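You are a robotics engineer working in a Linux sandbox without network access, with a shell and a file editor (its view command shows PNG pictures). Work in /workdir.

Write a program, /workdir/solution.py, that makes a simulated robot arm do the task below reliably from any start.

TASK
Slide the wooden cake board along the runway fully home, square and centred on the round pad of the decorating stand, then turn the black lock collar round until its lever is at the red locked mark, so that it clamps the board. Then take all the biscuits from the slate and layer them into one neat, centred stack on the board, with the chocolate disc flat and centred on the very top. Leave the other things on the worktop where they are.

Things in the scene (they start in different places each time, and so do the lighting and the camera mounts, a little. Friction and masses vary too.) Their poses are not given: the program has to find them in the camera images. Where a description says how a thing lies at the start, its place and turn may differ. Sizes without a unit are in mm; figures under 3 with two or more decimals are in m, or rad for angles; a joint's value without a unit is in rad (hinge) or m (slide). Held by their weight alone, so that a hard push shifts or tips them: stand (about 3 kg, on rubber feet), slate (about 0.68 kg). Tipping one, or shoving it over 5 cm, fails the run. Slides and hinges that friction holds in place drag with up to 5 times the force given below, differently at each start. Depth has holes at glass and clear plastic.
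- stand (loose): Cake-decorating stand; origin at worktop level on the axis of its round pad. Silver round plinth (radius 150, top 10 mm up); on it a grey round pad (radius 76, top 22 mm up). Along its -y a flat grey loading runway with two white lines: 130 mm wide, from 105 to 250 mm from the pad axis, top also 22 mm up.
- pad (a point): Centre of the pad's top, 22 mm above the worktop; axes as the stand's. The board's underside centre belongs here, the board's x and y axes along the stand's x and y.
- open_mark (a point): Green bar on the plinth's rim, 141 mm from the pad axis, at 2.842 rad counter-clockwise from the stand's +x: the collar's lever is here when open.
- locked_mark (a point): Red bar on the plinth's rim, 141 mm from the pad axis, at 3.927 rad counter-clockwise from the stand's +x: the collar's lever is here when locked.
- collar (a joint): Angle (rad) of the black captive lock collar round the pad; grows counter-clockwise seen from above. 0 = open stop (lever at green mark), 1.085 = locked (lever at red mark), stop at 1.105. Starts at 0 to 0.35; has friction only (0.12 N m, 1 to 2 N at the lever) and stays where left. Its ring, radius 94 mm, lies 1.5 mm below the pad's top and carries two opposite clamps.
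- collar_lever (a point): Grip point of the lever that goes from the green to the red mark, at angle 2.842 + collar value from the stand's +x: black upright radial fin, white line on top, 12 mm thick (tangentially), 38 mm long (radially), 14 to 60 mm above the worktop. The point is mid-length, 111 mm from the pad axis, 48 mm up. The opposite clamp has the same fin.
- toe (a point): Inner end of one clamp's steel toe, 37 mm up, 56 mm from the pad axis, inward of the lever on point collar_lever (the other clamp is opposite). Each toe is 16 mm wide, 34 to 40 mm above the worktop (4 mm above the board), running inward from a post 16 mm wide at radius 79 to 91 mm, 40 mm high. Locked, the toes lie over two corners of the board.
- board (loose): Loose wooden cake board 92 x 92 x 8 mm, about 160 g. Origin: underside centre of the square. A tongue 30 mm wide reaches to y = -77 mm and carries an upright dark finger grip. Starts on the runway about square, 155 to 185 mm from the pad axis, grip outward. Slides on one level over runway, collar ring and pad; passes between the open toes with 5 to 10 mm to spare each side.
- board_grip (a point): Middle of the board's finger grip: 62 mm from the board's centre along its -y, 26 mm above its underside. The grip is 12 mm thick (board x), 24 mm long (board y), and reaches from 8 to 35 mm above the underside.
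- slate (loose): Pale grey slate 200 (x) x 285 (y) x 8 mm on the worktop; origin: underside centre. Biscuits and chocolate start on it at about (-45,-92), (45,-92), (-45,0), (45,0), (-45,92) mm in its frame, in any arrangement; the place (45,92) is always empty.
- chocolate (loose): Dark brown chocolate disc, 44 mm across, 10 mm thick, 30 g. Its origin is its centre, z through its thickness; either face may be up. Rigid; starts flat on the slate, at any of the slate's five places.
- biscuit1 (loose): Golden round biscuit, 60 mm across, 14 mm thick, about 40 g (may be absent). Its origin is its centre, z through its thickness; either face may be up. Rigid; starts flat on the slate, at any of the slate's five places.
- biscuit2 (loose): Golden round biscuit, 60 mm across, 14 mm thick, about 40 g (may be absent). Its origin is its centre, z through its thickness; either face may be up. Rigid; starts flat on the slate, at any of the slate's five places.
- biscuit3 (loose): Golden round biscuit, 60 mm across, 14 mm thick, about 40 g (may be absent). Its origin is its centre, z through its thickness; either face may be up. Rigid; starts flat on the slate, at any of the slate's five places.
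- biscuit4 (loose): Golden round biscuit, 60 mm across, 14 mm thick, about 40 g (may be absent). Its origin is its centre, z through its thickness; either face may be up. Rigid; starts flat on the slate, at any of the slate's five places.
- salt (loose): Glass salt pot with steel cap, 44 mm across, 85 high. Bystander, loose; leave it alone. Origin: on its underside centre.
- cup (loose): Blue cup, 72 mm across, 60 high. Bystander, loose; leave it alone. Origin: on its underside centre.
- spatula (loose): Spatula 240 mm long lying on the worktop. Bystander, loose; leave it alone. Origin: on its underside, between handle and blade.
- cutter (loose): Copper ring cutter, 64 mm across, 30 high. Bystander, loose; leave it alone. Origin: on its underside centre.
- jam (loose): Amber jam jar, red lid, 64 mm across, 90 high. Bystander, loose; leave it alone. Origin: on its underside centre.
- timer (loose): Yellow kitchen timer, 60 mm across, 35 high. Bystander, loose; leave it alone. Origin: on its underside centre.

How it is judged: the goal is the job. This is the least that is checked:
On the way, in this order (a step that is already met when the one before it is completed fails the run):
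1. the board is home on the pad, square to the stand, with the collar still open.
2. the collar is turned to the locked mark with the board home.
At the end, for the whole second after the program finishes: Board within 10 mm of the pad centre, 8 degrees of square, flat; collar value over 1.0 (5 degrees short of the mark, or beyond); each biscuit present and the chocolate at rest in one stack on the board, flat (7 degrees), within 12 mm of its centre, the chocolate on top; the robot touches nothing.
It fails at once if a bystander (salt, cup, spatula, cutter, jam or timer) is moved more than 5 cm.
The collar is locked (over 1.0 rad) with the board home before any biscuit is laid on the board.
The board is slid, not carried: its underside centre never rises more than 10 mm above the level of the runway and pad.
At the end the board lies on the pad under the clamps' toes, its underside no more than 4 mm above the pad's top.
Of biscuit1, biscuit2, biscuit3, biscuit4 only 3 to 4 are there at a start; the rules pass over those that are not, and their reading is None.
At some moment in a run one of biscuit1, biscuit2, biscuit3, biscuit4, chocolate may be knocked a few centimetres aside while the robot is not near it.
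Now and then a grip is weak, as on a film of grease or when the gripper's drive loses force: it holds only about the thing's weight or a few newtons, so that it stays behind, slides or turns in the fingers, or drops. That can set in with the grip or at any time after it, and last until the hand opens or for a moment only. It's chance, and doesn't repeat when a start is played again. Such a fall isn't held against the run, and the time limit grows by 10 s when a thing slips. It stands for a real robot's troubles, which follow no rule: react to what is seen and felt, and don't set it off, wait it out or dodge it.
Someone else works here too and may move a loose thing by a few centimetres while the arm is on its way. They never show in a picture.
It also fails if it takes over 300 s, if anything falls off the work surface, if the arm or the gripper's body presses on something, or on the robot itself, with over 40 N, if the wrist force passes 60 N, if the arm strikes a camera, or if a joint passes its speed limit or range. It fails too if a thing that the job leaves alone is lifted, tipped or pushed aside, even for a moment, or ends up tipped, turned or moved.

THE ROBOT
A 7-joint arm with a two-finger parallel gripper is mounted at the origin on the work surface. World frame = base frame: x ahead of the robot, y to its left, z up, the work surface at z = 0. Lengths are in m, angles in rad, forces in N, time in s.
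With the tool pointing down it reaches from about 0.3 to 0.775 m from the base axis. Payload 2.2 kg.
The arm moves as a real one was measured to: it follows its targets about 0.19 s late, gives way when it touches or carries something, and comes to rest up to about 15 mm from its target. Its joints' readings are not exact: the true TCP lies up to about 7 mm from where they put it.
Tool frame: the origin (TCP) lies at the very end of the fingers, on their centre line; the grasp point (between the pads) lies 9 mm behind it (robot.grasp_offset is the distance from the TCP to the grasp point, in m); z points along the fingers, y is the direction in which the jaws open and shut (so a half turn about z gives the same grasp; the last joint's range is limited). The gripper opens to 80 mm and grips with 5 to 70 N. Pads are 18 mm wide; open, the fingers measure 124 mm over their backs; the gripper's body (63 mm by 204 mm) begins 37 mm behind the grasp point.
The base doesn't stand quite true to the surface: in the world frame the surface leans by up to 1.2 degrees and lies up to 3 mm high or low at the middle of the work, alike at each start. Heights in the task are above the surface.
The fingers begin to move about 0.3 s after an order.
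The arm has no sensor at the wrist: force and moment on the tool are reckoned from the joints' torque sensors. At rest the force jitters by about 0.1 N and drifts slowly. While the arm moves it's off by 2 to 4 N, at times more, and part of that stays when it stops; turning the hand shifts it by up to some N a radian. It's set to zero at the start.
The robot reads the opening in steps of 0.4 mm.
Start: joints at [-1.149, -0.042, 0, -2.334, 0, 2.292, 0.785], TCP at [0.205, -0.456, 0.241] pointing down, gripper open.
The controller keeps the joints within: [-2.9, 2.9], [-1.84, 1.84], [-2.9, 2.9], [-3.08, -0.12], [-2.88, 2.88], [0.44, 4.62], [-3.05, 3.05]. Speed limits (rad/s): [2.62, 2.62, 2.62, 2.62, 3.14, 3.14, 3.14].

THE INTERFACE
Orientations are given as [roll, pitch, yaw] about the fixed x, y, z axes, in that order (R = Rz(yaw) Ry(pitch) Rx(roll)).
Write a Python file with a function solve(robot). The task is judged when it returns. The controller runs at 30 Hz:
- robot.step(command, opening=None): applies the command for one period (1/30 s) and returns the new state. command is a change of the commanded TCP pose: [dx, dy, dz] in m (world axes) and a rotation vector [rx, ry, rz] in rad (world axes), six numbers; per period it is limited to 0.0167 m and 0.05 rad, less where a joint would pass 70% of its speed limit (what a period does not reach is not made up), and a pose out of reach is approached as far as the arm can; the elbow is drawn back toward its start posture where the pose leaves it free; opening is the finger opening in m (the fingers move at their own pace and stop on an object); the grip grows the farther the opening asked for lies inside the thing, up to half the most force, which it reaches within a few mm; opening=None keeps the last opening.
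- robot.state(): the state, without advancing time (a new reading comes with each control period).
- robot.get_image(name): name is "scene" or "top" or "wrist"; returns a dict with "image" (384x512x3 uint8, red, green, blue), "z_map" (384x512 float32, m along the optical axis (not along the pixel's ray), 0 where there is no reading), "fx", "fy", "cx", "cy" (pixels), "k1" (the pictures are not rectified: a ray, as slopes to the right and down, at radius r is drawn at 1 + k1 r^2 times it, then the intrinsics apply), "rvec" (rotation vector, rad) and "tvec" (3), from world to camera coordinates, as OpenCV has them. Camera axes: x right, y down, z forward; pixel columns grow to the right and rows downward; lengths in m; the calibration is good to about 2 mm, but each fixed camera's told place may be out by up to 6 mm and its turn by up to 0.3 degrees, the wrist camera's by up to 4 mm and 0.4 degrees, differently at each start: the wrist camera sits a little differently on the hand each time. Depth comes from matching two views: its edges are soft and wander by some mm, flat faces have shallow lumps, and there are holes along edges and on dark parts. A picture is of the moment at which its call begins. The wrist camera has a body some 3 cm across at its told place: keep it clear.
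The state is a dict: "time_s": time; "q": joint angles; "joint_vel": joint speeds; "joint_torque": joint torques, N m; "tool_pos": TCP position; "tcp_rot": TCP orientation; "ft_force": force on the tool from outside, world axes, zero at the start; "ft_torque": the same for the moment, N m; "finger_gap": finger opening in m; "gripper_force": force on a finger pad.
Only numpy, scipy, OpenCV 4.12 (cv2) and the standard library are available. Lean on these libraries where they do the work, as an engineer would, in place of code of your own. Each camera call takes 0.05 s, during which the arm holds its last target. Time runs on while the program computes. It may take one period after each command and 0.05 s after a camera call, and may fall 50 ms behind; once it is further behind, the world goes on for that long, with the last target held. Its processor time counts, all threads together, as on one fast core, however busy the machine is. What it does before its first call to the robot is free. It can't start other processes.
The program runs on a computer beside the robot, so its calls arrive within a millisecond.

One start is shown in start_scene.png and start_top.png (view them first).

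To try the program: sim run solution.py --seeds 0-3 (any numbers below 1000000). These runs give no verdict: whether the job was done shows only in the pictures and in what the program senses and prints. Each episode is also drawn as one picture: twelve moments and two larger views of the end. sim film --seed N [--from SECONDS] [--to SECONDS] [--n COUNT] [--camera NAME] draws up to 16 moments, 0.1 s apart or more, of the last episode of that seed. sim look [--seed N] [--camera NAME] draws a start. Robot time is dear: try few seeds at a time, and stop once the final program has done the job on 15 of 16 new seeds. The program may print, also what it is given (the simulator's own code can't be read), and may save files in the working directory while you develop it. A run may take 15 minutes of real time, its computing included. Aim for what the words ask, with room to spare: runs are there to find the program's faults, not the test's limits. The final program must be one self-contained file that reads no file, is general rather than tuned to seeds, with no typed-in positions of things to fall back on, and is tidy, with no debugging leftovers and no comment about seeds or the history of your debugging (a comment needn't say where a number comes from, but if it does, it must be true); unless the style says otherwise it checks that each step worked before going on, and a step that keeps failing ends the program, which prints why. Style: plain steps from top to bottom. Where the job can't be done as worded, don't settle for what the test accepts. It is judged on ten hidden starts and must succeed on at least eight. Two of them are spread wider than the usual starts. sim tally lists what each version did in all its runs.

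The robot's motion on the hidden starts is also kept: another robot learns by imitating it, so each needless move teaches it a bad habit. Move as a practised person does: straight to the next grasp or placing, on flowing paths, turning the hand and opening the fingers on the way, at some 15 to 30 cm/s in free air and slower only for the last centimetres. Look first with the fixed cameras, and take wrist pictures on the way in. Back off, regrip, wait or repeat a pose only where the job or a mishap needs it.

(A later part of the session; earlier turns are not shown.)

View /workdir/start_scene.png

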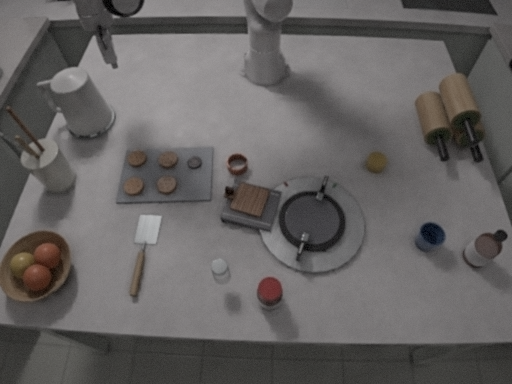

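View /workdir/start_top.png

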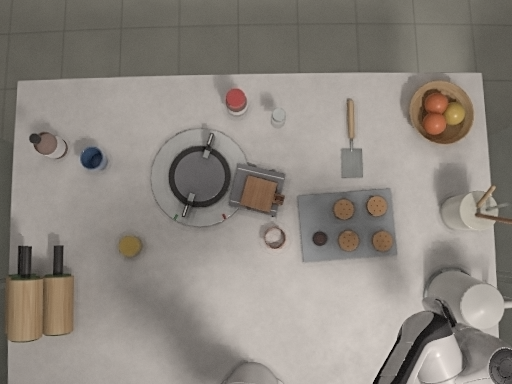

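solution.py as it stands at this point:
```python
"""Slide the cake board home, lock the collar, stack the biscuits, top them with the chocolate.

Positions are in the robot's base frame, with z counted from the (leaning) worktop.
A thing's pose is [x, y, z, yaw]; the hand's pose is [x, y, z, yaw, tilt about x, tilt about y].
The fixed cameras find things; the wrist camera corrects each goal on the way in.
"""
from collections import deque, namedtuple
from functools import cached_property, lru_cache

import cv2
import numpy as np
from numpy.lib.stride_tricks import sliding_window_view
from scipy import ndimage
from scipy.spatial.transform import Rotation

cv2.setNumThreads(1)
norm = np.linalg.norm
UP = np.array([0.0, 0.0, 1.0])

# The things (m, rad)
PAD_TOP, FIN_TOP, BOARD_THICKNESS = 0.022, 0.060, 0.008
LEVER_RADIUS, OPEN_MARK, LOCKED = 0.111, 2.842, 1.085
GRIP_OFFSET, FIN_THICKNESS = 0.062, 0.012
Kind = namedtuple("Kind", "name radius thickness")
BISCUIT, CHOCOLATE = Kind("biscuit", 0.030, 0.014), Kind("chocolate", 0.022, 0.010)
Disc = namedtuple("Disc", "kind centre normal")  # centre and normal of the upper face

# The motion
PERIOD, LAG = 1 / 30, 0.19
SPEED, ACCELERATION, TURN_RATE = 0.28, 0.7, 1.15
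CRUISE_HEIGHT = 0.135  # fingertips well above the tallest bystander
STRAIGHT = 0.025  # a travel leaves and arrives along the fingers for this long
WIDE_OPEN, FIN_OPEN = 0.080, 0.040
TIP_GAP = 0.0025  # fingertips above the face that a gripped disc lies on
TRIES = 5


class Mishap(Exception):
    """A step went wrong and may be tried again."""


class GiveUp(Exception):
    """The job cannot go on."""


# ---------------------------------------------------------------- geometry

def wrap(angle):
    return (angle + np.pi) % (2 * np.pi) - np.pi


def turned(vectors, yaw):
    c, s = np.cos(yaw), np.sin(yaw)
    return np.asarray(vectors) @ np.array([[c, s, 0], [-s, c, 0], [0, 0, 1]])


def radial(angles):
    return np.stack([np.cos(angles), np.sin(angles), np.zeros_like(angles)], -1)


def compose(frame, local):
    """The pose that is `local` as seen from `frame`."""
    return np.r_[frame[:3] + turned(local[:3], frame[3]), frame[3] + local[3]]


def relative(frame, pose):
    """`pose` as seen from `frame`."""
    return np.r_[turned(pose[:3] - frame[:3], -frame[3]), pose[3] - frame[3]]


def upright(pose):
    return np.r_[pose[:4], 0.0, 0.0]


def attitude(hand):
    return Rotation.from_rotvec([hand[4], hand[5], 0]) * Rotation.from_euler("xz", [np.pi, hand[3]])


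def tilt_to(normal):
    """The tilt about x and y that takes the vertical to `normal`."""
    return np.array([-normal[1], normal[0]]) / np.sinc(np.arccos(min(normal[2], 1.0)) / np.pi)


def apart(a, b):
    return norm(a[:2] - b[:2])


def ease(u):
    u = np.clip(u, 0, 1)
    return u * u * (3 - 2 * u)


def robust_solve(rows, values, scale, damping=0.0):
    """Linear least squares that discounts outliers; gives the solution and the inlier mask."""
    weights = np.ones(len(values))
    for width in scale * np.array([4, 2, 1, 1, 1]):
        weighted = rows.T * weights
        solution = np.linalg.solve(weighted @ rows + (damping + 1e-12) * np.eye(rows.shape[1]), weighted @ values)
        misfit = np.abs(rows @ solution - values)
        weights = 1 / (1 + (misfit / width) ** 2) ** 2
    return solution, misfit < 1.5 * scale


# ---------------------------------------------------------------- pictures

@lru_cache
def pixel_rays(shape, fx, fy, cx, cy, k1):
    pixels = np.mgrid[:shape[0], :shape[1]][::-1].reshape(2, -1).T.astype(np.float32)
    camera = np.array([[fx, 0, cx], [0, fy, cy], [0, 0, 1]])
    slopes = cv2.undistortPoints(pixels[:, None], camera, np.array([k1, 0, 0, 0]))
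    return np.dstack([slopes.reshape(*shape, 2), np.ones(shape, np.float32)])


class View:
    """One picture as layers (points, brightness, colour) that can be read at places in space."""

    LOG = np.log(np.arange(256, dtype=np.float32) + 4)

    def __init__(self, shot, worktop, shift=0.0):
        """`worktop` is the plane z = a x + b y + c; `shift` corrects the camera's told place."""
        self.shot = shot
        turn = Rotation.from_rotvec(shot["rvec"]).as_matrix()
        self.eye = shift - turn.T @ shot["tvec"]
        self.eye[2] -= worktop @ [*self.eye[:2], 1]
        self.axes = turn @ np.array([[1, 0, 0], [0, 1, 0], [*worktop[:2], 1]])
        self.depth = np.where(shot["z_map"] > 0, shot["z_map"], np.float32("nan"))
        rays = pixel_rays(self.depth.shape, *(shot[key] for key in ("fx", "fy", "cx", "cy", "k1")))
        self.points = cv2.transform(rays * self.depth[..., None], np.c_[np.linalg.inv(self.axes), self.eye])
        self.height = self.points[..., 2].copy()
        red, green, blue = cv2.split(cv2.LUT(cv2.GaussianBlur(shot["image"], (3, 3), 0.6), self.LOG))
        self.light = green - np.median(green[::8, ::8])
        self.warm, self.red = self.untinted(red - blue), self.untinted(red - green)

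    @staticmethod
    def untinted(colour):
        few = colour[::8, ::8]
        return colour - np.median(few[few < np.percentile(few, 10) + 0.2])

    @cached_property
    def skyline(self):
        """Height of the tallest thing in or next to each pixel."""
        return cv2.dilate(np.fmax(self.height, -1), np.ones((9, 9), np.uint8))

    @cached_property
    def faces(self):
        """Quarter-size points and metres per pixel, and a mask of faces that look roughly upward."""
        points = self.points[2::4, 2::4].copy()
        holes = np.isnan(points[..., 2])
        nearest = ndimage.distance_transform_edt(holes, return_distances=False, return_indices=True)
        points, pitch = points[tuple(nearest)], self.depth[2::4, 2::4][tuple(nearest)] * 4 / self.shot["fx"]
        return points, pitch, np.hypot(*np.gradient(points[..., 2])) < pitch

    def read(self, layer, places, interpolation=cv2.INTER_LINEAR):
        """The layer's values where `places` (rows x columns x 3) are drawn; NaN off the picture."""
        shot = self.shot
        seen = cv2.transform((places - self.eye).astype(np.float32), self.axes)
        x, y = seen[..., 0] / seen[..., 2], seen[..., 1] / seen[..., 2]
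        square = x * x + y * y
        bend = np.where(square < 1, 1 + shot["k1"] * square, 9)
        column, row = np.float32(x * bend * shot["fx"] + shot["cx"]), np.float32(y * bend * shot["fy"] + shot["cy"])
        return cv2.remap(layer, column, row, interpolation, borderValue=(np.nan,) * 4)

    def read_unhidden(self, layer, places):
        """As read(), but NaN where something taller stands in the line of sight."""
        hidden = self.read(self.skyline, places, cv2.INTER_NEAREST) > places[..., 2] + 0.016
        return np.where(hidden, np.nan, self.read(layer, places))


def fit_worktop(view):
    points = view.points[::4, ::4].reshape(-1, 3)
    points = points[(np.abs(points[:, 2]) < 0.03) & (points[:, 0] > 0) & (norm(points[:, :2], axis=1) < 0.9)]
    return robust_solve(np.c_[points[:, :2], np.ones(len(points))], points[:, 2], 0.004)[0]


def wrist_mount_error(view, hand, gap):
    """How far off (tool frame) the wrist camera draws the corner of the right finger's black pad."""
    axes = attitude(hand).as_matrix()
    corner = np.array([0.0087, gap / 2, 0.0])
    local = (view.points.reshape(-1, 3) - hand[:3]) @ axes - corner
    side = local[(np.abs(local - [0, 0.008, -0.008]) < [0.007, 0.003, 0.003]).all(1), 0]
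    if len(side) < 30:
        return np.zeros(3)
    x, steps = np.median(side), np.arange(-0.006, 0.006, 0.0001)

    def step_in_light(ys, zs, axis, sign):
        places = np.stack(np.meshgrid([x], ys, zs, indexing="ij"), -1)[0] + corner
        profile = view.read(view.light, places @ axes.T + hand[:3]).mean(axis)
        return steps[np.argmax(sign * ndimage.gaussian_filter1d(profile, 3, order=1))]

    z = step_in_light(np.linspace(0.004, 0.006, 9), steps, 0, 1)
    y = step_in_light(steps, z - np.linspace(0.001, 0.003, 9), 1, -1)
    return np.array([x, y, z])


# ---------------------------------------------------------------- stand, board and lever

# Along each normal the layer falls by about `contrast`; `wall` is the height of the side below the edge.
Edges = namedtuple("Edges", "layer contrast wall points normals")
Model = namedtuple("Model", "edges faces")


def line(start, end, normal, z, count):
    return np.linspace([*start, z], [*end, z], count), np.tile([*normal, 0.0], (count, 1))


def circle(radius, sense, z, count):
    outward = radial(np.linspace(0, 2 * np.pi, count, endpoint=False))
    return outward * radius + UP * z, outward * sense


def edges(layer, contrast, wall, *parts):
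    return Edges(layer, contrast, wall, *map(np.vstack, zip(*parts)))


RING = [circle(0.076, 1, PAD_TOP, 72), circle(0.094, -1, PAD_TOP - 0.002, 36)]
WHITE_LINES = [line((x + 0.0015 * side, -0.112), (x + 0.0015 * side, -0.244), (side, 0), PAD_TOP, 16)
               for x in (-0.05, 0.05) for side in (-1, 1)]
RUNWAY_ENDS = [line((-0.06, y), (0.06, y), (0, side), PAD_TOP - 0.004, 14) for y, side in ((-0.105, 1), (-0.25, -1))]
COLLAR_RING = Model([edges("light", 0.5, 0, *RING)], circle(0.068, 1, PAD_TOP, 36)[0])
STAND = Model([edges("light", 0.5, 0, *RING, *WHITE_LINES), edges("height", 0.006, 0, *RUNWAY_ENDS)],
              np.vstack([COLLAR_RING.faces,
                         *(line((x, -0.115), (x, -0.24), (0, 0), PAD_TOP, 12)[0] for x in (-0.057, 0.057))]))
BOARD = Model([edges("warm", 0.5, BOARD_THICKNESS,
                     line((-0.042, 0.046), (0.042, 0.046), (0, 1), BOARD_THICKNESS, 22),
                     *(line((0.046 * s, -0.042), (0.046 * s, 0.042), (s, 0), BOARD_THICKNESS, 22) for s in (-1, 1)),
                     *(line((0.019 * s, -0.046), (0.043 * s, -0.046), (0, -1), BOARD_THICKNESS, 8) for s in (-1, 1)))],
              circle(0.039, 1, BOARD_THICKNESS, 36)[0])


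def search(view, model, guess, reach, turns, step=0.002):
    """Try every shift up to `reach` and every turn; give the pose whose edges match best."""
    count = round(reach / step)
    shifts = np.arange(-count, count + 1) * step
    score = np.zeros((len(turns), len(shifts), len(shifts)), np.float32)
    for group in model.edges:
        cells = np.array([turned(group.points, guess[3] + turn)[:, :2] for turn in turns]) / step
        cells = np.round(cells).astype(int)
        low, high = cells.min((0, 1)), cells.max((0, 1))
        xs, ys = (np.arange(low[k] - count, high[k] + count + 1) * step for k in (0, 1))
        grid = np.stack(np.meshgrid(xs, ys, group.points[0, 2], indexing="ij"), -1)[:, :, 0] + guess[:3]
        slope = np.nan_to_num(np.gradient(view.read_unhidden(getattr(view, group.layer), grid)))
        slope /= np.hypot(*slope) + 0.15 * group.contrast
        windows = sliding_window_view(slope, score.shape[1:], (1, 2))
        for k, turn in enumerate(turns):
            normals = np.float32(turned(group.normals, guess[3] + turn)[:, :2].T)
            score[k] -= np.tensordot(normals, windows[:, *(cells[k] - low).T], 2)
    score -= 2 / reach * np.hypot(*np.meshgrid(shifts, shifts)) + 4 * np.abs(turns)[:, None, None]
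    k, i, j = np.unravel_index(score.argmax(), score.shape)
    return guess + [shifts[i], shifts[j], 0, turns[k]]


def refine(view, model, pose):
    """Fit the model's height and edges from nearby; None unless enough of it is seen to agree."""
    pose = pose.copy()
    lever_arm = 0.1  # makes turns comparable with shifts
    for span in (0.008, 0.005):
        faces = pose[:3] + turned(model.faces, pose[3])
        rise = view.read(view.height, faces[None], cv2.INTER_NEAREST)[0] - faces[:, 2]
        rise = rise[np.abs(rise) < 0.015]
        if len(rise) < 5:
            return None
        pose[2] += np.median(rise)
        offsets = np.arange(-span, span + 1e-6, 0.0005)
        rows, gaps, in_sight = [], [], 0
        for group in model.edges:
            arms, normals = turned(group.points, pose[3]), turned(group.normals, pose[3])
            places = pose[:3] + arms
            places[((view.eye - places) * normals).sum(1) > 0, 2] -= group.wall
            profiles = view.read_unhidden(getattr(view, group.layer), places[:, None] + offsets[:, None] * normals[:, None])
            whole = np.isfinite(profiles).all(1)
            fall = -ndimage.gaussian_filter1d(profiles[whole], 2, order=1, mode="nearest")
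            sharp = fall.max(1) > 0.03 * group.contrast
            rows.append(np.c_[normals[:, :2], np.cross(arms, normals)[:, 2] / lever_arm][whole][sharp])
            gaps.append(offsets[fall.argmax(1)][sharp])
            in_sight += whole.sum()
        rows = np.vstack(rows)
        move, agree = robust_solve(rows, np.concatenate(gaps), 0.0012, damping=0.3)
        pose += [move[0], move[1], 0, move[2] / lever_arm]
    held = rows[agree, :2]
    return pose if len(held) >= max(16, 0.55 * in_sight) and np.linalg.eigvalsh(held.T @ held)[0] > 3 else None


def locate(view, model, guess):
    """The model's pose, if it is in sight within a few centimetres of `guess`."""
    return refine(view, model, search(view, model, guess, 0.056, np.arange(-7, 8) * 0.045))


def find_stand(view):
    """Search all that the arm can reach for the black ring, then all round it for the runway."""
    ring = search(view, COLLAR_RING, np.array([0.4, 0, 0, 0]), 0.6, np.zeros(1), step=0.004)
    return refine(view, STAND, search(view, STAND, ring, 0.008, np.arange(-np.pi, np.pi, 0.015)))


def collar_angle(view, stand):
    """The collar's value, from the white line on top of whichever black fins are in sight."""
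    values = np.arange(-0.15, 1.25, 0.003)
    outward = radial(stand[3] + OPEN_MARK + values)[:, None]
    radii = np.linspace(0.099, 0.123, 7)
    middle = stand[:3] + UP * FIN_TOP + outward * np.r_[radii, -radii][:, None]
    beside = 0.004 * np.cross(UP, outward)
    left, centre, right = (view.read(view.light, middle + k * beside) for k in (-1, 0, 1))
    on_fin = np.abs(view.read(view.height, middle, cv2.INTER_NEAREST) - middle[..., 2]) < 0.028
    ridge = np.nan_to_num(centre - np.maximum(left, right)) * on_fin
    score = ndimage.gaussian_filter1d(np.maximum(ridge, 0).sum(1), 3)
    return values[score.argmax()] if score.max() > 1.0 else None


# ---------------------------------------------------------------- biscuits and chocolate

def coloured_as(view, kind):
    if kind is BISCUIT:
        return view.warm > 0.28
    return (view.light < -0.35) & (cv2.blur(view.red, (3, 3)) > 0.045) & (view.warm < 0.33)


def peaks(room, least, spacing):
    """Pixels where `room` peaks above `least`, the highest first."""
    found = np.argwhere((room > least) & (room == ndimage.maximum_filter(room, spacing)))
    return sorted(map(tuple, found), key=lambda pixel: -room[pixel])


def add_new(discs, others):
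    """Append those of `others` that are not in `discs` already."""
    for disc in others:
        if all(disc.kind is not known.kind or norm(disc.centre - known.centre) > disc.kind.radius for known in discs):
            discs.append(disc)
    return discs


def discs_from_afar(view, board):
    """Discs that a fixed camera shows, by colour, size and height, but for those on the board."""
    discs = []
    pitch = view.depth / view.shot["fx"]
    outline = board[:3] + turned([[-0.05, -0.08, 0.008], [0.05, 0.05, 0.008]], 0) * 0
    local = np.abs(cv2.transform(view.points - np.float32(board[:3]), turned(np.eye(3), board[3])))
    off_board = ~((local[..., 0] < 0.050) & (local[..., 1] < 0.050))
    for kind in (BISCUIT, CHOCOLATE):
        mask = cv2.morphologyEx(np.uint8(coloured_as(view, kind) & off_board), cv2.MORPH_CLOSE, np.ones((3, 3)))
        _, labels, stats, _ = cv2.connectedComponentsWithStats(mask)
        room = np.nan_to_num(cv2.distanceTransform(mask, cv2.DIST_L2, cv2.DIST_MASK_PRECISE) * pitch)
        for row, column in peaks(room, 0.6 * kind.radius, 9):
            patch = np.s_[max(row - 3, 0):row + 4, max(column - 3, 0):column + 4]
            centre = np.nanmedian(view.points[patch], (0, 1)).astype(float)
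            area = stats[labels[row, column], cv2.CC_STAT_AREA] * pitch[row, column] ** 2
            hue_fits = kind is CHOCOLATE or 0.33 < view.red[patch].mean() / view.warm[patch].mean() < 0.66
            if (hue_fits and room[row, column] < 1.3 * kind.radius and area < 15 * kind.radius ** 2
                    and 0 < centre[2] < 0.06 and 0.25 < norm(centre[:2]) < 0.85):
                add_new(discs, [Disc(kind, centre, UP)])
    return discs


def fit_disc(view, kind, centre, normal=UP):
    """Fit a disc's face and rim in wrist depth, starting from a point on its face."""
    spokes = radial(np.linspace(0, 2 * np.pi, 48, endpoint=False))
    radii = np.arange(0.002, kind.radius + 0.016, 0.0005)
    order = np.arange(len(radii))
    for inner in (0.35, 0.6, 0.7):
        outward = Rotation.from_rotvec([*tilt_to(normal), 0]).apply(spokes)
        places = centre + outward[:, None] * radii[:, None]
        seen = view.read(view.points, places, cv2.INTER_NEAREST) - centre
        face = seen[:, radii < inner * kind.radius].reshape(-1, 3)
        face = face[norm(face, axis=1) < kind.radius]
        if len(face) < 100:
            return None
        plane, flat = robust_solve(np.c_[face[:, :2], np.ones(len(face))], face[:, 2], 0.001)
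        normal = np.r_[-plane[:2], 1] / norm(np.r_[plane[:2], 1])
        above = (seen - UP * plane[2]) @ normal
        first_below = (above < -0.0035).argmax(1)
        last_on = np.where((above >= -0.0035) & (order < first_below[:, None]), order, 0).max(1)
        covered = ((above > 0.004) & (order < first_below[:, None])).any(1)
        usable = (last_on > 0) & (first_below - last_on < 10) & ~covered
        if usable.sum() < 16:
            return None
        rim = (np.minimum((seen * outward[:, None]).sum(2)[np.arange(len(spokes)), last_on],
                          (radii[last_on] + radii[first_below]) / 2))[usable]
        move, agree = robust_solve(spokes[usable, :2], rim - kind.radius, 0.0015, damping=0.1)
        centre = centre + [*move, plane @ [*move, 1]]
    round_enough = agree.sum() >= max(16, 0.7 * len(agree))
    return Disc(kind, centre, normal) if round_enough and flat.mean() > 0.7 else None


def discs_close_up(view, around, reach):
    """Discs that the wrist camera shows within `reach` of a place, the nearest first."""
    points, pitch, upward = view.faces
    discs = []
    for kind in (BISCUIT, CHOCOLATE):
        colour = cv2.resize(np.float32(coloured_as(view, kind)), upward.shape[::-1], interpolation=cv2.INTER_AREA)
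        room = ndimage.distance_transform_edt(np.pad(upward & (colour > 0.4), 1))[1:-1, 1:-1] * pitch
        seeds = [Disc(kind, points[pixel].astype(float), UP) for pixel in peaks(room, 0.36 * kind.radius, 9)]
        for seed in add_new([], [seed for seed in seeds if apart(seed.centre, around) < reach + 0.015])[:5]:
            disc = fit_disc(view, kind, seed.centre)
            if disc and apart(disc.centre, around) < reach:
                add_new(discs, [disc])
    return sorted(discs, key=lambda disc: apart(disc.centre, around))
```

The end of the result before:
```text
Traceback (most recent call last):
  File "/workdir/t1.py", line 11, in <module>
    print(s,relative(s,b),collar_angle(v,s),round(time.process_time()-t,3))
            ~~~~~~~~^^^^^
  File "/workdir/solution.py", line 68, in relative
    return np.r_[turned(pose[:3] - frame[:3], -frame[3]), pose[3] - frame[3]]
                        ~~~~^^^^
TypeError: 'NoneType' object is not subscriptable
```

```bash
cd /workdir; cat > t0.py <<'E'
from solution import *
import solution,pickle,glob,time
np.set_printoptions(precision=4,suppress=True,linewidth=200)
D=[pickle.load(open(f,'rb')) for f in sorted(glob.glob('data/start_*'))]
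rs=solution.robust_solve
def r2(a,b,scale,damping=0):
    x,ok=rs(a,b,scale,damping)
    if damping:print('   ',len(ok),ok.sum(),x, (b*1e3).round(1) if len(ok)<90 else '')
    return x,ok
solution.robust_solve=r2
for d in D[:2]:
    w=fit_worktop(View(d['top'],np.zeros(3)));v=View(d['top'],w);s=find_stand(v);print(s)
    g=search(v,BOARD,compose(s,np.array([0,-.17,.022,0])),.056,np.arange(-7,8)*.045);print(relative(s,g),refine(v,BOARD,g))
E
python3 t0.py
```

```text
    166 121 [ 0.0002  0.0005 -0.0003] 
    165 123 [ 0.0001  0.     -0.    ] 
[ 0.5783  0.2526 -0.0008 -0.04  ]
    46 27 [0.0018 0.0019 0.0003] [ 4.5  5.   3.5  3.5  4.5  2.5  1.5  1.5  0.5  0.5  1.   1.   1.5  0.   0.   0.   0.   0.  -1.  -1.  -0.5 -0.5 -0.5 -2.  -2.   3.   2.5  2.5  4.   2.5  3.5  3.   4.5  3.5  4.   3.5  5.5  5.   5.
  5.  -1.  -1.  -1.5 -3.5 -2.5  2. ]
    40 28 [-0.0013  0.0003 -0.001 ] [ 2.   1.   1.5  2.  -0.  -1.  -0.5  1.5  2.   2.5  2.5  3.   2.5  1.5  1.5  2.   1.5  1.5  0.5  1.   1.   1.   1.  -0.5  1.   1.   0.5  2.   2.   2.5  2.5  2.   3.   3.   1.   1.   1.  -1.  -1.
  3. ]
[-0.0118 -0.1745  0.022  -0.045 ] None
    155 114 [-0.0001  0.0008  0.0005] 
    158 123 [-0.0001  0.0001  0.    ] 
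[ 0.5098  0.2809 -0.0009 -0.2117]
    75 58 [ 0.0013  0.0019 -0.0003] [ 4.   3.5  4.5  4.   4.   5.   4.   3.5  3.5  3.   3.   2.5 -0.5  3.5  2.5  2.5  2.   1.5  1.5  0.5  0.5 -2.5 -1.   0.  -1.5 -0.5  1.  -0.5  0.5  0.5  0.   1.   0.   1.   1.5  0.5 -0.5  0.  -0.5
  0.   0.5 -1.  -0.5  2.   1.5  2.5  2.   1.   2.5  1.   2.   1.5  2.   2.   0.   0.5  1.   2.5  1.5  0.5  4.5  4.   3.  -1.  -0.5 -2.  -1.5 -2.5 -2.5  1.   1.5  2.   1.   0.   1. ]
    76 55 [0.0001 0.     0.0002] [ 1.   2.   2.5  1.5  2.   3.   2.5  2.5  2.   0.5  0.5 -0.  -2.   1.5  0.5  1.  -0.  -1.  -0.  -2.  -2.  -1.  -0.  -1.  -0.   1.   0.5  0.5  1.5  0.5  1.5  1.5  1.   2.   1.5  1.   0.5  1.5  0.5
  1.  -0.   0.5 -0.5  0.5  1.5  0.5  1.5  1.   1.5  1.   0.5  1.5  0.5  2.   0.5 -0.5  0.5  0.5  1.5 -0.  -0.5  3.5  2.5  2.5  1.   1.5  0.5  0.5  0.5 -0.5  3.   3.   3.5  2.5  2.   3. ]
[-0.0003 -0.1782  0.022  -0.09  ] [ 0.4735  0.1086  0.0202 -0.3025]
```

```bash
cd /workdir; python3 - <<'E'
s=open('solution.py').read()
s=s.replace("""    for span in (0.008, 0.005):
""","""    blur = max(0.0012, 0.7 * norm(view.eye - pose[:3]) / view.shot["fx"])
    for span in (0.005 + 2 * blur, 0.002 + 2 * blur):
""")
s=s.replace("gaussian_filter1d(profiles[whole], 2, order","gaussian_filter1d(profiles[whole], blur / 0.0006, order")
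s=s.replace("np.concatenate(gaps), 0.0012, damping","np.concatenate(gaps), blur, damping")
s=s.replace("sharp = fall.max(1) > 0.03 * group.contrast","sharp = fall.max(1) > group.contrast * 0.00004 / blur")
s=s.replace("np.ones((9, 9), np.uint8))","np.ones((5, 5), np.uint8))")
s=s.replace("    outline = board[:3] + turned([[-0.05, -0.08, 0.008], [0.05, 0.05, 0.008]], 0) * 0\n","")
open('solution.py','w').write(s)
E
OPENBLAS_NUM_THREADS=1 python3 t1.py
```

```text
[ 0.5781  0.2525 -0.0008 -0.0395] [-0.01   -0.1715  0.021  -0.0652] 0.26100000000000034 0.186
    [('b', 463, -261, 24), ('b', 466, -129, 23), ('b', 393, -182, 21), ('c', 377, -300, 16)] 0.017
    [('b', 472, -257, 22), ('b', 473, -124, 21), ('b', 401, -178, 22), ('c', 382, -294, 15)] 0.033
   mount [ 0.7221 -0.8    -5.1   ]
[ 0.5097  0.2807 -0.0007 -0.211 ] [ 0.0006 -0.176   0.0213 -0.0971] None 0.068
    [('b', 441, -180, 21), ('b', 533, -138, 23), ('b', 517, -223, 20), ('b', 439, -271, 22), ('c', 464, -96, 19), ('c', 315, -138, 4)] 0.016
    [('b', 531, -133, 7), ('b', 435, -175, 6), ('b', 511, -220, 6), ('b', 432, -265, 3), ('c', 453, -92, 2)] 0.015
   mount [-2.5251  0.1    -3.6   ]
[ 0.5375  0.3401 -0.0003  0.1304] [-0.0024 -0.1714  0.0219 -0.0228] 0.1890000000000003 0.068
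    [('b', 480, -164, 21), ('b', 387, -173, 20), ('b', 364, -261, 22), ('c', 469, -261, 18)] 0.015
    [('b', 490, -170, 19), ('b', 375, -273, 20), ('b', 395, -181, 17), ('c', 313, 644, 10), ('c', 475, -268, 15)] 0.016
   mount [-0.9156 -3.7    -4.2   ]
[ 0.6396  0.1942  0.0011 -0.2741] [ 0.0004 -0.1629  0.0194 -0.0131] 0.02400000000000016 0.067
    [('b', 606, -293, 20), ('b', 514, -479, 22), ('b', 568, -373, 22), ('c', 528, -303, 17)] 0.015
    [('b', 560, -374, 22), ('b', 598, -294, 23), ('b', 512, -482, 22), ('c', 314, -192, 10), ('c', 312, 643, 8), ('c', 577, -23, 38)] 0.015
   mount [-2.0221  1.     -4.2   ]
[ 0.6385  0.1688 -0.0014 -0.2006] [-0.0097 -0.1607  0.0222 -0.0329] 0.1770000000000003 0.07
    [('b', 434, -311, 21), ('b', 534, -291, 21), ('b', 513, -410, 24), ('b', 451, -217, 22), ('c', 422, -405, 22)] 0.015
    [('b', 521, -409, 33), ('b', 537, -286, 32)] 0.015
   mount [ 0.9372 -0.4    -0.1   ]
[ 0.6128  0.1494  0.0007 -0.1472] [-0.0019 -0.172   0.0215  0.053 ] 0.3270000000000004 0.066
    [('b', 590, -264, 19), ('b', 579, -361, 21), ('b', 502, -257, 20), ('b', 552, -174, 18), ('c', 488, -364, 18)] 0.014
    [('b', 596, -264, 21), ('b', 560, -176, 23), ('b', 512, -263, 23), ('b', 589, -361, 23), ('c', 493, -369, 16)] 0.015
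   mount [ 2.997 -0.2   -1.9  ]
[ 0.5777  0.1667  0.     -0.1248] [ 0.0132 -0.1652  0.0209 -0.0607] 0.23400000000000035 0.063
    [('b', 455, -348, 20), ('b', 392, -270, 20), ('b', 453, -207, 18), ('c', 360, -356, 19), ('c', 552, -65, 39)] 0.015
    [('b', 401, -265, 20), ('b', 467, -203, 23), ('b', 469, -342, 24), ('c', 363, -356, 14)] 0.015
   mount [ 0.497  0.7   -5.7  ]
[ 0.4859  0.2582 -0.0006  0.0655] [ 0.0083 -0.1593  0.0215 -0.0467] 0.10800000000000023 0.067
    [('b', 625, -247, 24), ('b', 581, -158, 21), ('b', 511, -233, 19), ('b', 487, -135, 23), ('c', 561, -297, 16), ('c', 368, -211, 1)] 0.015
    [('b', 580, -154, 18), ('b', 626, -245, 18), ('b', 509, -227, 19), ('b', 490, -131, 20), ('c', 559, -291, 18), ('c', 313, 652, 19)] 0.015
   mount [ 0.4709 -1.6    -4.4   ]
[ 0.6397  0.1942 -0.0006 -0.2741] [ 0.5956  0.0369  0.0223 -0.2864] 0.02400000000000016
mov None None False [('c', 521.6, -313.9, 19.7)] [ 2. 11.  4.  5.]
mov [ 0.6371  0.1839 -0.0015 -0.273 ] None None [('c', 524.6, -314.3, 21.2), ('b', 604.9, -305.0, 25.0)] [ 2. 12.  3.  8.]
mov [ 0.6384  0.1828 -0.0005 -0.2693] [ 0.5955  0.026   0.0207 -0.2962] None [('b', 605.0, -306.5, 26.7)] [ 2. 14.  5.  5.]
a [ 0.6394  0.1832 -0.0002 -0.269 ] [ 0.5966  0.0264  0.0217 -0.2974] None [] [ 3. 12.  4.  3.]
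b [ 0.6384  0.1841 -0.0002 -0.2679] [ 0.596   0.0288  0.0213 -0.2938] None [] [ 2. 11.  4.  3.]
c [ 0.6381  0.1854 -0.     -0.2674] [ 0.5961  0.0309  0.0215 -0.2946] None [] [ 2. 12.  4.  5.]
mov [ 0.6387  0.1879  0.0007 -0.264 ] [ 0.5965  0.0307  0.0222 -0.2893] None [] [ 2. 11.  4.  4.]
d [ 0.6398  0.1883  0.0004 -0.2647] None 0.021000000000000157 [] [ 2. 12.  4.  2.]
e [ 0.6392  0.1887  0.0009 -0.2693] [ 0.5961  0.0303  0.0237 -0.2945] 0.030000000000000165 [] [ 2. 11.  4.  4.]
f [ 0.6391  0.1875  0.001  -0.2701] [ 0.5953  0.0298  0.024  -0.3003] 0.021000000000000157 [] [ 2. 12.  4.  4.]
mov [ 0.6382  0.1883  0.0006 -0.2683] [ 0.5954  0.0301  0.0227 -0.289 ] None [] [ 2. 12.  4.  4.]
mov [ 0.6361  0.188  -0.0004 -0.2677] [ 0.5942  0.0308  0.0212 -0.2934] None [] [ 2. 11.  4.  4.]
mov None None False [('c', 525.8, -311.4, 19.7)] [ 2. 10.  3.  4.]
g None None False [('c', 524.1, -310.6, 19.3)] [ 2. 10.  3.  5.]
h None None False [] [2. 9. 3. 2.]
[0.5373 0.34   0.0005 0.1304] [0.5572 0.17   0.0222 0.107 ] 0.1860000000000003
mov None None False [('b', 391.4, -188.7, 29.4), ('b', 483.1, -177.6, 29.3), ('b', 367.0, -277.8, 31.1), ('c', 472.3, -274.4, 27.6)] [ 2.  9.  3. 10.]
mov None None False [('b', 484.3, -178.5, 31.7), ('c', 473.3, -277.4, 29.5)] [ 2. 10.  3.  6.]
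mov [0.5444 0.322  0.0051 0.129 ] [0.5627 0.1512 0.0268 0.1006] None [] [ 2. 11.  4.  3.]
a [0.5458 0.3218 0.0055 0.1265] [0.5638 0.1511 0.0272 0.1021] None [] [ 2. 12.  4.  3.]
b [0.5437 0.3225 0.0049 0.1317] [0.5623 0.1533 0.0268 0.1076] None [] [ 2. 11.  4.  3.]
c [0.5424 0.3235 0.0052 0.1348] [0.5616 0.1555 0.0269 0.1052] None [] [ 2. 11.  4.  8.]
mov [0.5429 0.327  0.0051 0.1344] [0.5619 0.155  0.0273 0.1099] None [] [ 2. 11.  4.  4.]
d [0.5447 0.328  0.0051 0.1293] None None [] [ 2. 11.  3.  2.]
e [0.5463 0.3309 0.0059 0.1199] [0.5639 0.1578 0.0288 0.1025] 0.20400000000000032 [] [ 2. 11.  4.  4.]
f [0.5457 0.3292 0.0056 0.1233] [0.5629 0.1572 0.0298 0.1058] 0.1920000000000003 [] [ 2. 11.  4.  4.]
mov [0.5446 0.3295 0.0058 0.1241] [0.5621 0.1575 0.028  0.11  ] None [] [ 2. 11.  4.  3.]
mov None None False [] [2. 9. 3. 3.]
mov None None False [('b', 483.2, -176.0, 28.6), ('b', 391.8, -186.1, 28.5)] [2. 9. 3. 6.]
g None None False [('b', 482.2, -176.4, 27.9), ('b', 391.0, -187.0, 28.0), ('c', 471.9, -273.4, 26.2), ('b', 366.4, -277.6, 29.6)] [2. 9. 3. 9.]
h None None False [('b', 482.8, -175.0, 27.8), ('b', 391.2, -185.2, 27.8)] [2. 9. 3. 6.]
```

```bash
cd /workdir; cp solution.py part1.py; cat > part2.py <<'E'


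# ---------------------------------------------------------------- motion

def timed(path, speed, slow_end):
    """Times for a path's poses within the limits on speed, turning and acceleration."""
    steps = np.diff(path, axis=0)
    lengths = np.maximum(norm(steps[:, :3], axis=1), 1e-6)
    bends = np.r_[norm(np.diff(steps[:, :3] / lengths[:, None], axis=0), axis=1), 0] / lengths
    remaining = np.cumsum(lengths[::-1])[::-1]
    limit = np.min([np.full(len(steps), speed),
                    TURN_RATE * lengths / (norm(steps[:, 3:], axis=1) + 1e-9),
                    np.sqrt(1.3 * ACCELERATION / (bends + 1e-9)),
                    slow_end + 3.2 * remaining], axis=0)
    speeds = np.r_[0, limit[:-1], 0]
    for k in range(1, len(path)):
        speeds[k] = min(speeds[k], np.sqrt(speeds[k - 1] ** 2 + 2 * ACCELERATION * lengths[k - 1]))
    for k in range(len(path) - 2, -1, -1):
        speeds[k] = min(speeds[k], np.sqrt(speeds[k + 1] ** 2 + 2 * ACCELERATION * lengths[k]))
    return np.r_[0, np.cumsum(2 * lengths / (speeds[:-1] + speeds[1:]))]


def bezier(a, b, c):
    u = np.linspace(0, 1, 40)[1:, None]
    return (1 - u) ** 2 * a + 2 * u * (1 - u) * b + u ** 2 * c


def arch(start, goal, height):
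    """A path up from `start`, over at `height` and down to `goal`, with the hand turning on the way."""
    leave = start[:3] - STRAIGHT * attitude(start).apply(UP)
    enter = goal[:3] - STRAIGHT * attitude(goal).apply(UP)
    corner = np.r_[enter[:2], max(height, enter[2] + 0.01)]
    if leave[2] < corner[2] - 0.005:
        first = np.r_[leave[:2], corner[2]]
        middle = (first + corner) / 2
        lead, over = np.linspace(start[:3], leave, 8), [bezier(leave, first, middle), bezier(middle, corner, enter)]
    else:
        corner[2] = max(corner[2], (corner[2] + start[2]) / 2)
        lead, over = start[None, :3], [bezier(start[:3], corner, enter)]
    over = np.vstack(over)
    along = np.cumsum(norm(np.diff(np.vstack([lead[-1], over]), axis=0), axis=1))
    tail = np.linspace(enter, goal[:3], 13)[1:]
    turn = np.r_[np.zeros(len(lead)), ease(along / along[-1] / 0.92), np.ones(len(tail))]
    return np.c_[np.vstack([lead, over, tail]), start[3:] + turn[:, None] * (goal[3:] - start[3:])]


class Arm:
    """Streams paths to the robot and trims away the arm's own error as it goes."""

    def __init__(self, robot, worktop):
        self.robot, self.worktop = robot, worktop
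        self.wanted = np.r_[0, 0, 0, robot.state()["tcp_rot"][2], 0, 0]
        self.wanted = self.hand
        self.sent, self.trim = self.wanted.copy(), np.zeros(6)
        self.history = deque([(self.time, self.wanted)], maxlen=20)
        self.error = np.zeros(6)
        self.opening = WIDE_OPEN
        self.yields = np.zeros((6, 6))  # directions in which contact decides, so that nothing is trimmed

    @property
    def time(self):
        return self.robot.state()["time_s"]

    @property
    def gap(self):
        return self.robot.state()["finger_gap"]

    @property
    def force(self):
        return self.robot.state()["ft_force"]

    @property
    def hand(self):
        state = self.robot.state()
        x, y, z = state["tool_pos"]
        yaw = self.wanted[3] + wrap(state["tcp_rot"][2] - self.wanted[3])
        tilt = Rotation.from_euler("xyz", state["tcp_rot"]).apply(-UP)
        tilt = tilt_to(tilt)
        level = Rotation.from_rotvec([*-tilt, 0]) * Rotation.from_euler("xyz", state["tcp_rot"])
        yaw = self.wanted[3] + wrap(level.as_euler("xyz")[2] - self.wanted[3])
        return np.r_[x, y, z - self.worktop @ [x, y, 1], yaw, tilt]

    def step(self, wanted):
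        times, poses = map(np.array, zip(*self.history))
        due, earlier = ([np.interp(self.time - lag, times, column) for column in poses.T] for lag in (LAG, LAG + 0.1))
        self.error = due - self.hand
        moving = np.subtract(due, earlier) / [0.004, 0.004, 0.004, 0.02, 0.02, 0.02]
        steady = self.error.copy()  # along a quick motion the error is mostly lag, and is left alone
        for part in (slice(0, 3), slice(3, 6)):
            steady[part] -= moving[part] * (moving[part] @ steady[part]) / (1 + moving[part] @ moving[part])
        bound = np.array([0.02, 0.02, 0.02, 0.06, 0.06, 0.06])
        self.trim = np.clip(self.trim + 2.7 * PERIOD * (steady - self.yields @ steady), -bound, bound)

        change = wanted + self.trim - self.sent
        change /= max(1, norm(change[:3]) / 0.016, norm(change[3:]) / 0.048)
        turn = (attitude(self.sent + change) * attitude(self.sent).inv()).as_rotvec()
        self.wanted, self.sent = wanted, self.sent + change
        self.history.append((self.time, self.sent - self.trim))
        self.robot.step([change[0], change[1], change[2] + self.worktop[:2] @ change[:2], *turn], self.opening)

    def hold(self, until, timeout):
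        """Stay at the wanted pose until a condition holds; False if it does not in time."""
        deadline = self.time + timeout
        while not until():
            if self.time > deadline:
                return False
            self.step(self.wanted)
        return True

    def settle(self, within, timeout=0.9):
        return self.hold(lambda: norm((self.wanted - self.hand)[:3]) < within, timeout)

    def follow(self, path, speed=SPEED, slow_end=0.025, watch=None, gate=None):
        """Run along a path. `watch` is called each period and may give a corrected last pose.

        The last `gate` metres are entered only with the goal confirmed and the hand in line with it.
        """
        times = timed(path, speed, slow_end)
        gate_time = times[np.argmax(norm(path[:, :3] - path[-1, :3], axis=1) <= gate)] if gate else np.inf
        progress, rate, waited, then, confirmed = 0.0, 1.0, 0.0, self.time - PERIOD, False
        aim, easing, shift = np.zeros((3, 6))
        while progress < times[-1] or norm(aim - shift) > 0.0005:
            goal = watch() if watch else None
            if goal is not None:
                aim, confirmed = goal - path[-1], True
            elapsed, then = min(self.time - then, 0.12), self.time
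            blend = 1 - np.exp(-elapsed / 0.08)
            easing += np.clip(blend * (aim - easing), *np.outer([-1, 1], [0.15] * 3 + [0.8] * 3) * elapsed)
            shift += blend * (easing - shift)
            in_line = confirmed and norm((aim - shift + self.error)[:2]) < 0.005 and norm((aim - shift)[3:]) < 0.06
            stop = not in_line and gate_time - 0.15 < progress < times[-1]
            rate += blend * ((not stop) - rate)
            waited += elapsed * stop
            if waited > (3.0 if confirmed else 0.8):
                raise Mishap("the hand does not come into line" if confirmed else "it is not in sight")
            progress += rate * elapsed
            self.step(shift + [np.interp(progress, times, column) for column in path.T])

    def grip(self, width, squeeze):
        """Close on something `width` wide and check that it is there."""
        self.opening = width - squeeze
        self.hold(lambda: self.robot.state()["gripper_force"] > 2 or self.gap < width - 0.003, 1.5)
        self.hold(lambda: False, PERIOD)
        if abs(self.gap - width) > 0.003:
            raise Mishap(f"the fingers closed to {self.gap * 1000:.0f} mm, not {width * 1000:.0f}")
E
cat > dev.py <<'E'

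# ---- development logging wrapper
import pickle as _pk, time as _tm, traceback as _tb
class _Rec:
    def __init__(s,r): s.r=r; s.log=[]; s.pics=[]; s.grasp_offset=r.grasp_offset; s.hook=globals().get('_hook')
    def state(s): return s.r.state()
    def step(s,c,opening=None):
        if s.hook: c,opening=s.hook(s,c,opening)
        st=s.r.step(c,opening); s.log.append((np.array(c),opening,st)); return st
    def get_image(s,n):
        st=s.r.state(); im=s.r.get_image(n); s.pics.append((n,st,im)); return im
_solve=solve
def solve(robot):
    r=_Rec(robot); global _R; _R=r
    try: _solve(r)
    except Exception as e:
        print(_tb.format_exc())
    name='data/run_%d.pkl'%(_tm.time_ns()//1000%10**10); print(name,'t=%.1f'%robot.state()['time_s'])
    r.get_image('wrist')
    _pk.dump((r.log,r.pics),open(name,'wb'))
E
cat part1.py part2.py - dev.py > probe3.py <<'E'
def solve(robot):
    np.set_printoptions(precision=1,suppress=True)
    top=robot.get_image('top');w=fit_worktop(View(top,np.zeros(3)));v=View(top,w);s=find_stand(v)
    arm=Arm(robot,w);print('mount',1e3*wrist_mount_error(View(robot.get_image('wrist'),w),arm.hand,arm.gap))
    arm.opening=0.03
    g=upright(compose(s,np.array([0,-.02,.06,.8])));arm.follow(arch(arm.wanted,g,CRUISE_HEIGHT));arm.settle(.001)
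    print('err',(arm.wanted-arm.hand)*1e3)
    v=View(robot.get_image('wrist'),w);s=locate(v,STAND,s);print('stand',s*1e3)
    arm.opening=0.02
    arm.follow(np.linspace(arm.wanted,np.r_[g[:2],s[2]+.022+.012,g[3:]],20));arm.settle(.001)
    v=View(robot.get_image('wrist'),w);h=arm.hand
    P=v.points.reshape(-1,3);k=norm(P[:,:2]-h[:2]-turned([.02,0,0],h[3])[:2],axis=1)<.008;lev=np.median(P[k,2]);print('level',lev*1e3,(s[2]+.022)*1e3)
    f0=arm.force[2];arm.yields=np.eye(6)
    for i in range(120):
        arm.step(arm.wanted-[0,0,.0003,0,0,0])
        if i%4==0:print(i,round((arm.wanted[2]-lev)*1e3,1),round((arm.hand[2]-lev)*1e3,1),round(arm.force[2]-f0,1))
        if arm.force[2]-f0>12:break
E
sim run probe3.py --seeds 0-2
```

```text
seed 0: ran (11.04 s, 0.12 s of it while the program computed)
  peaks (forces smoothed over 0.04 s; joint_speed as a share of its limit): {'wrist_N': 12.63, 'joint_speed': 0.29}
  printed:
    mount [-2.1  1.  -4.4]
    err [-2.7 -1.3  4.7 12.8 -0.7  0.7]
    stand [ 637.8  189.4    1.4 -262.6]
    level 22.667597 23.425636813044548
    0 12.5 12.4 -0.3
    4 11.3 11.8 0.2
    8 10.1 11.0 1.0
    12 8.9 10.0 1.1
    16 7.7 8.8 0.7
    20 6.5 7.7 1.1
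    24 5.3 6.5 0.2
    28 4.1 5.3 1.6
    32 2.9 4.1 0.6
    36 1.7 2.9 0.3
    40 0.5 1.7 1.1
    44 -0.7 0.5 0.8
    48 -1.9 -0.7 4.9
    52 -3.1 -0.7 3.3
    56 -4.3 -0.7 4.4
    60 -5.5 -0.7 5.2
    64 -6.7 -0.7 6.0
    68 -7.9 -0.8 6.5
    72 -9.1 -0.8 7.2
    76 -10.3 -0.8 7.9
    80 -11.5 -0.8 8.5
    84 -12.7 -0.8 9.1
    88 -13.9 -0.9 9.6
    92 -15.1 -0.9 10.2
    96 -16.3 -0.9 10.7
    100 -17.5 -0.9 11.4
    104 -18.7 -0.9 12.1
    data/run_9538272314.pkl t=9.7
seed 1: ran (10.84 s, 0.16 s of it while the program computed)
  peaks (forces smoothed over 0.04 s; joint_speed as a share of its limit): {'wrist_N': 12.37, 'joint_speed': 0.28}
  printed:
    mount [-1.  -3.7 -4.4]
    err [-2.6 -2.2  4.7 13.2  0.   0.8]
    stand [543.4 330.2   5.  132. ]
    level 26.45155 26.98904275894165
    0 12.2 12.1 -0.4
    4 11.0 11.6 0.7
    8 9.8 10.9 0.6
    12 8.6 9.8 0.8
    16 7.4 8.6 0.5
    20 6.2 7.4 0.7
    24 5.0 6.2 1.3
    28 3.8 5.0 1.0
    32 2.6 3.8 0.5
    36 1.4 2.7 1.7
    40 0.2 1.5 1.0
    44 -1.0 0.3 1.2
    48 -2.2 -0.3 4.5
    52 -3.4 -0.3 5.8
    56 -4.6 -0.3 6.3
    60 -5.8 -0.3 7.3
    64 -7.0 -0.4 8.1
    68 -8.2 -0.4 8.9
    72 -9.4 -0.4 9.5
    76 -10.6 -0.4 10.2
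    80 -11.8 -0.5 11.0
    84 -13.0 -0.5 11.6
    88 -14.2 -0.5 12.2
    data/run_9538268170.pkl t=9.5
seed 2: ran (9.99 s, 0.14 s of it while the program computed)
  peaks (forces smoothed over 0.04 s; joint_speed as a share of its limit): {'wrist_N': 13.45, 'joint_speed': 0.26}
  printed:
    mount [-2.6  0.1 -3.7]
    err [-3.9 -2.1  2.7 13.5  2.8  5.2]
    stand [505.5 277.8  -5.1 -86.8]
    level 16.788588 16.894390806555748
    0 11.8 12.1 0.1
    4 10.6 11.4 -0.1
    8 9.4 10.7 0.2
    12 8.2 9.6 0.4
    16 7.0 8.4 1.3
    20 5.8 7.1 1.7
    24 4.6 5.9 1.3
    28 3.4 4.7 1.8
    32 2.2 3.6 1.5
    36 1.0 2.4 0.6
    40 -0.2 1.2 0.3
    44 -1.4 0.6 3.7
    48 -2.6 0.5 5.9
    52 -3.8 0.5 7.9
    56 -5.0 0.5 9.1
    60 -6.2 0.4 10.5
    64 -7.4 0.4 11.2
    68 -8.6 0.4 11.9
    data/run_9538740928.pkl t=8.6
seed 0 drawn, picture: /workdir/pics/film_13_0.png
seed 1 drawn, picture: /workdir/pics/film_13_1.png
seed 2 drawn, picture: /workdir/pics/film_13_2.png
3 run
```

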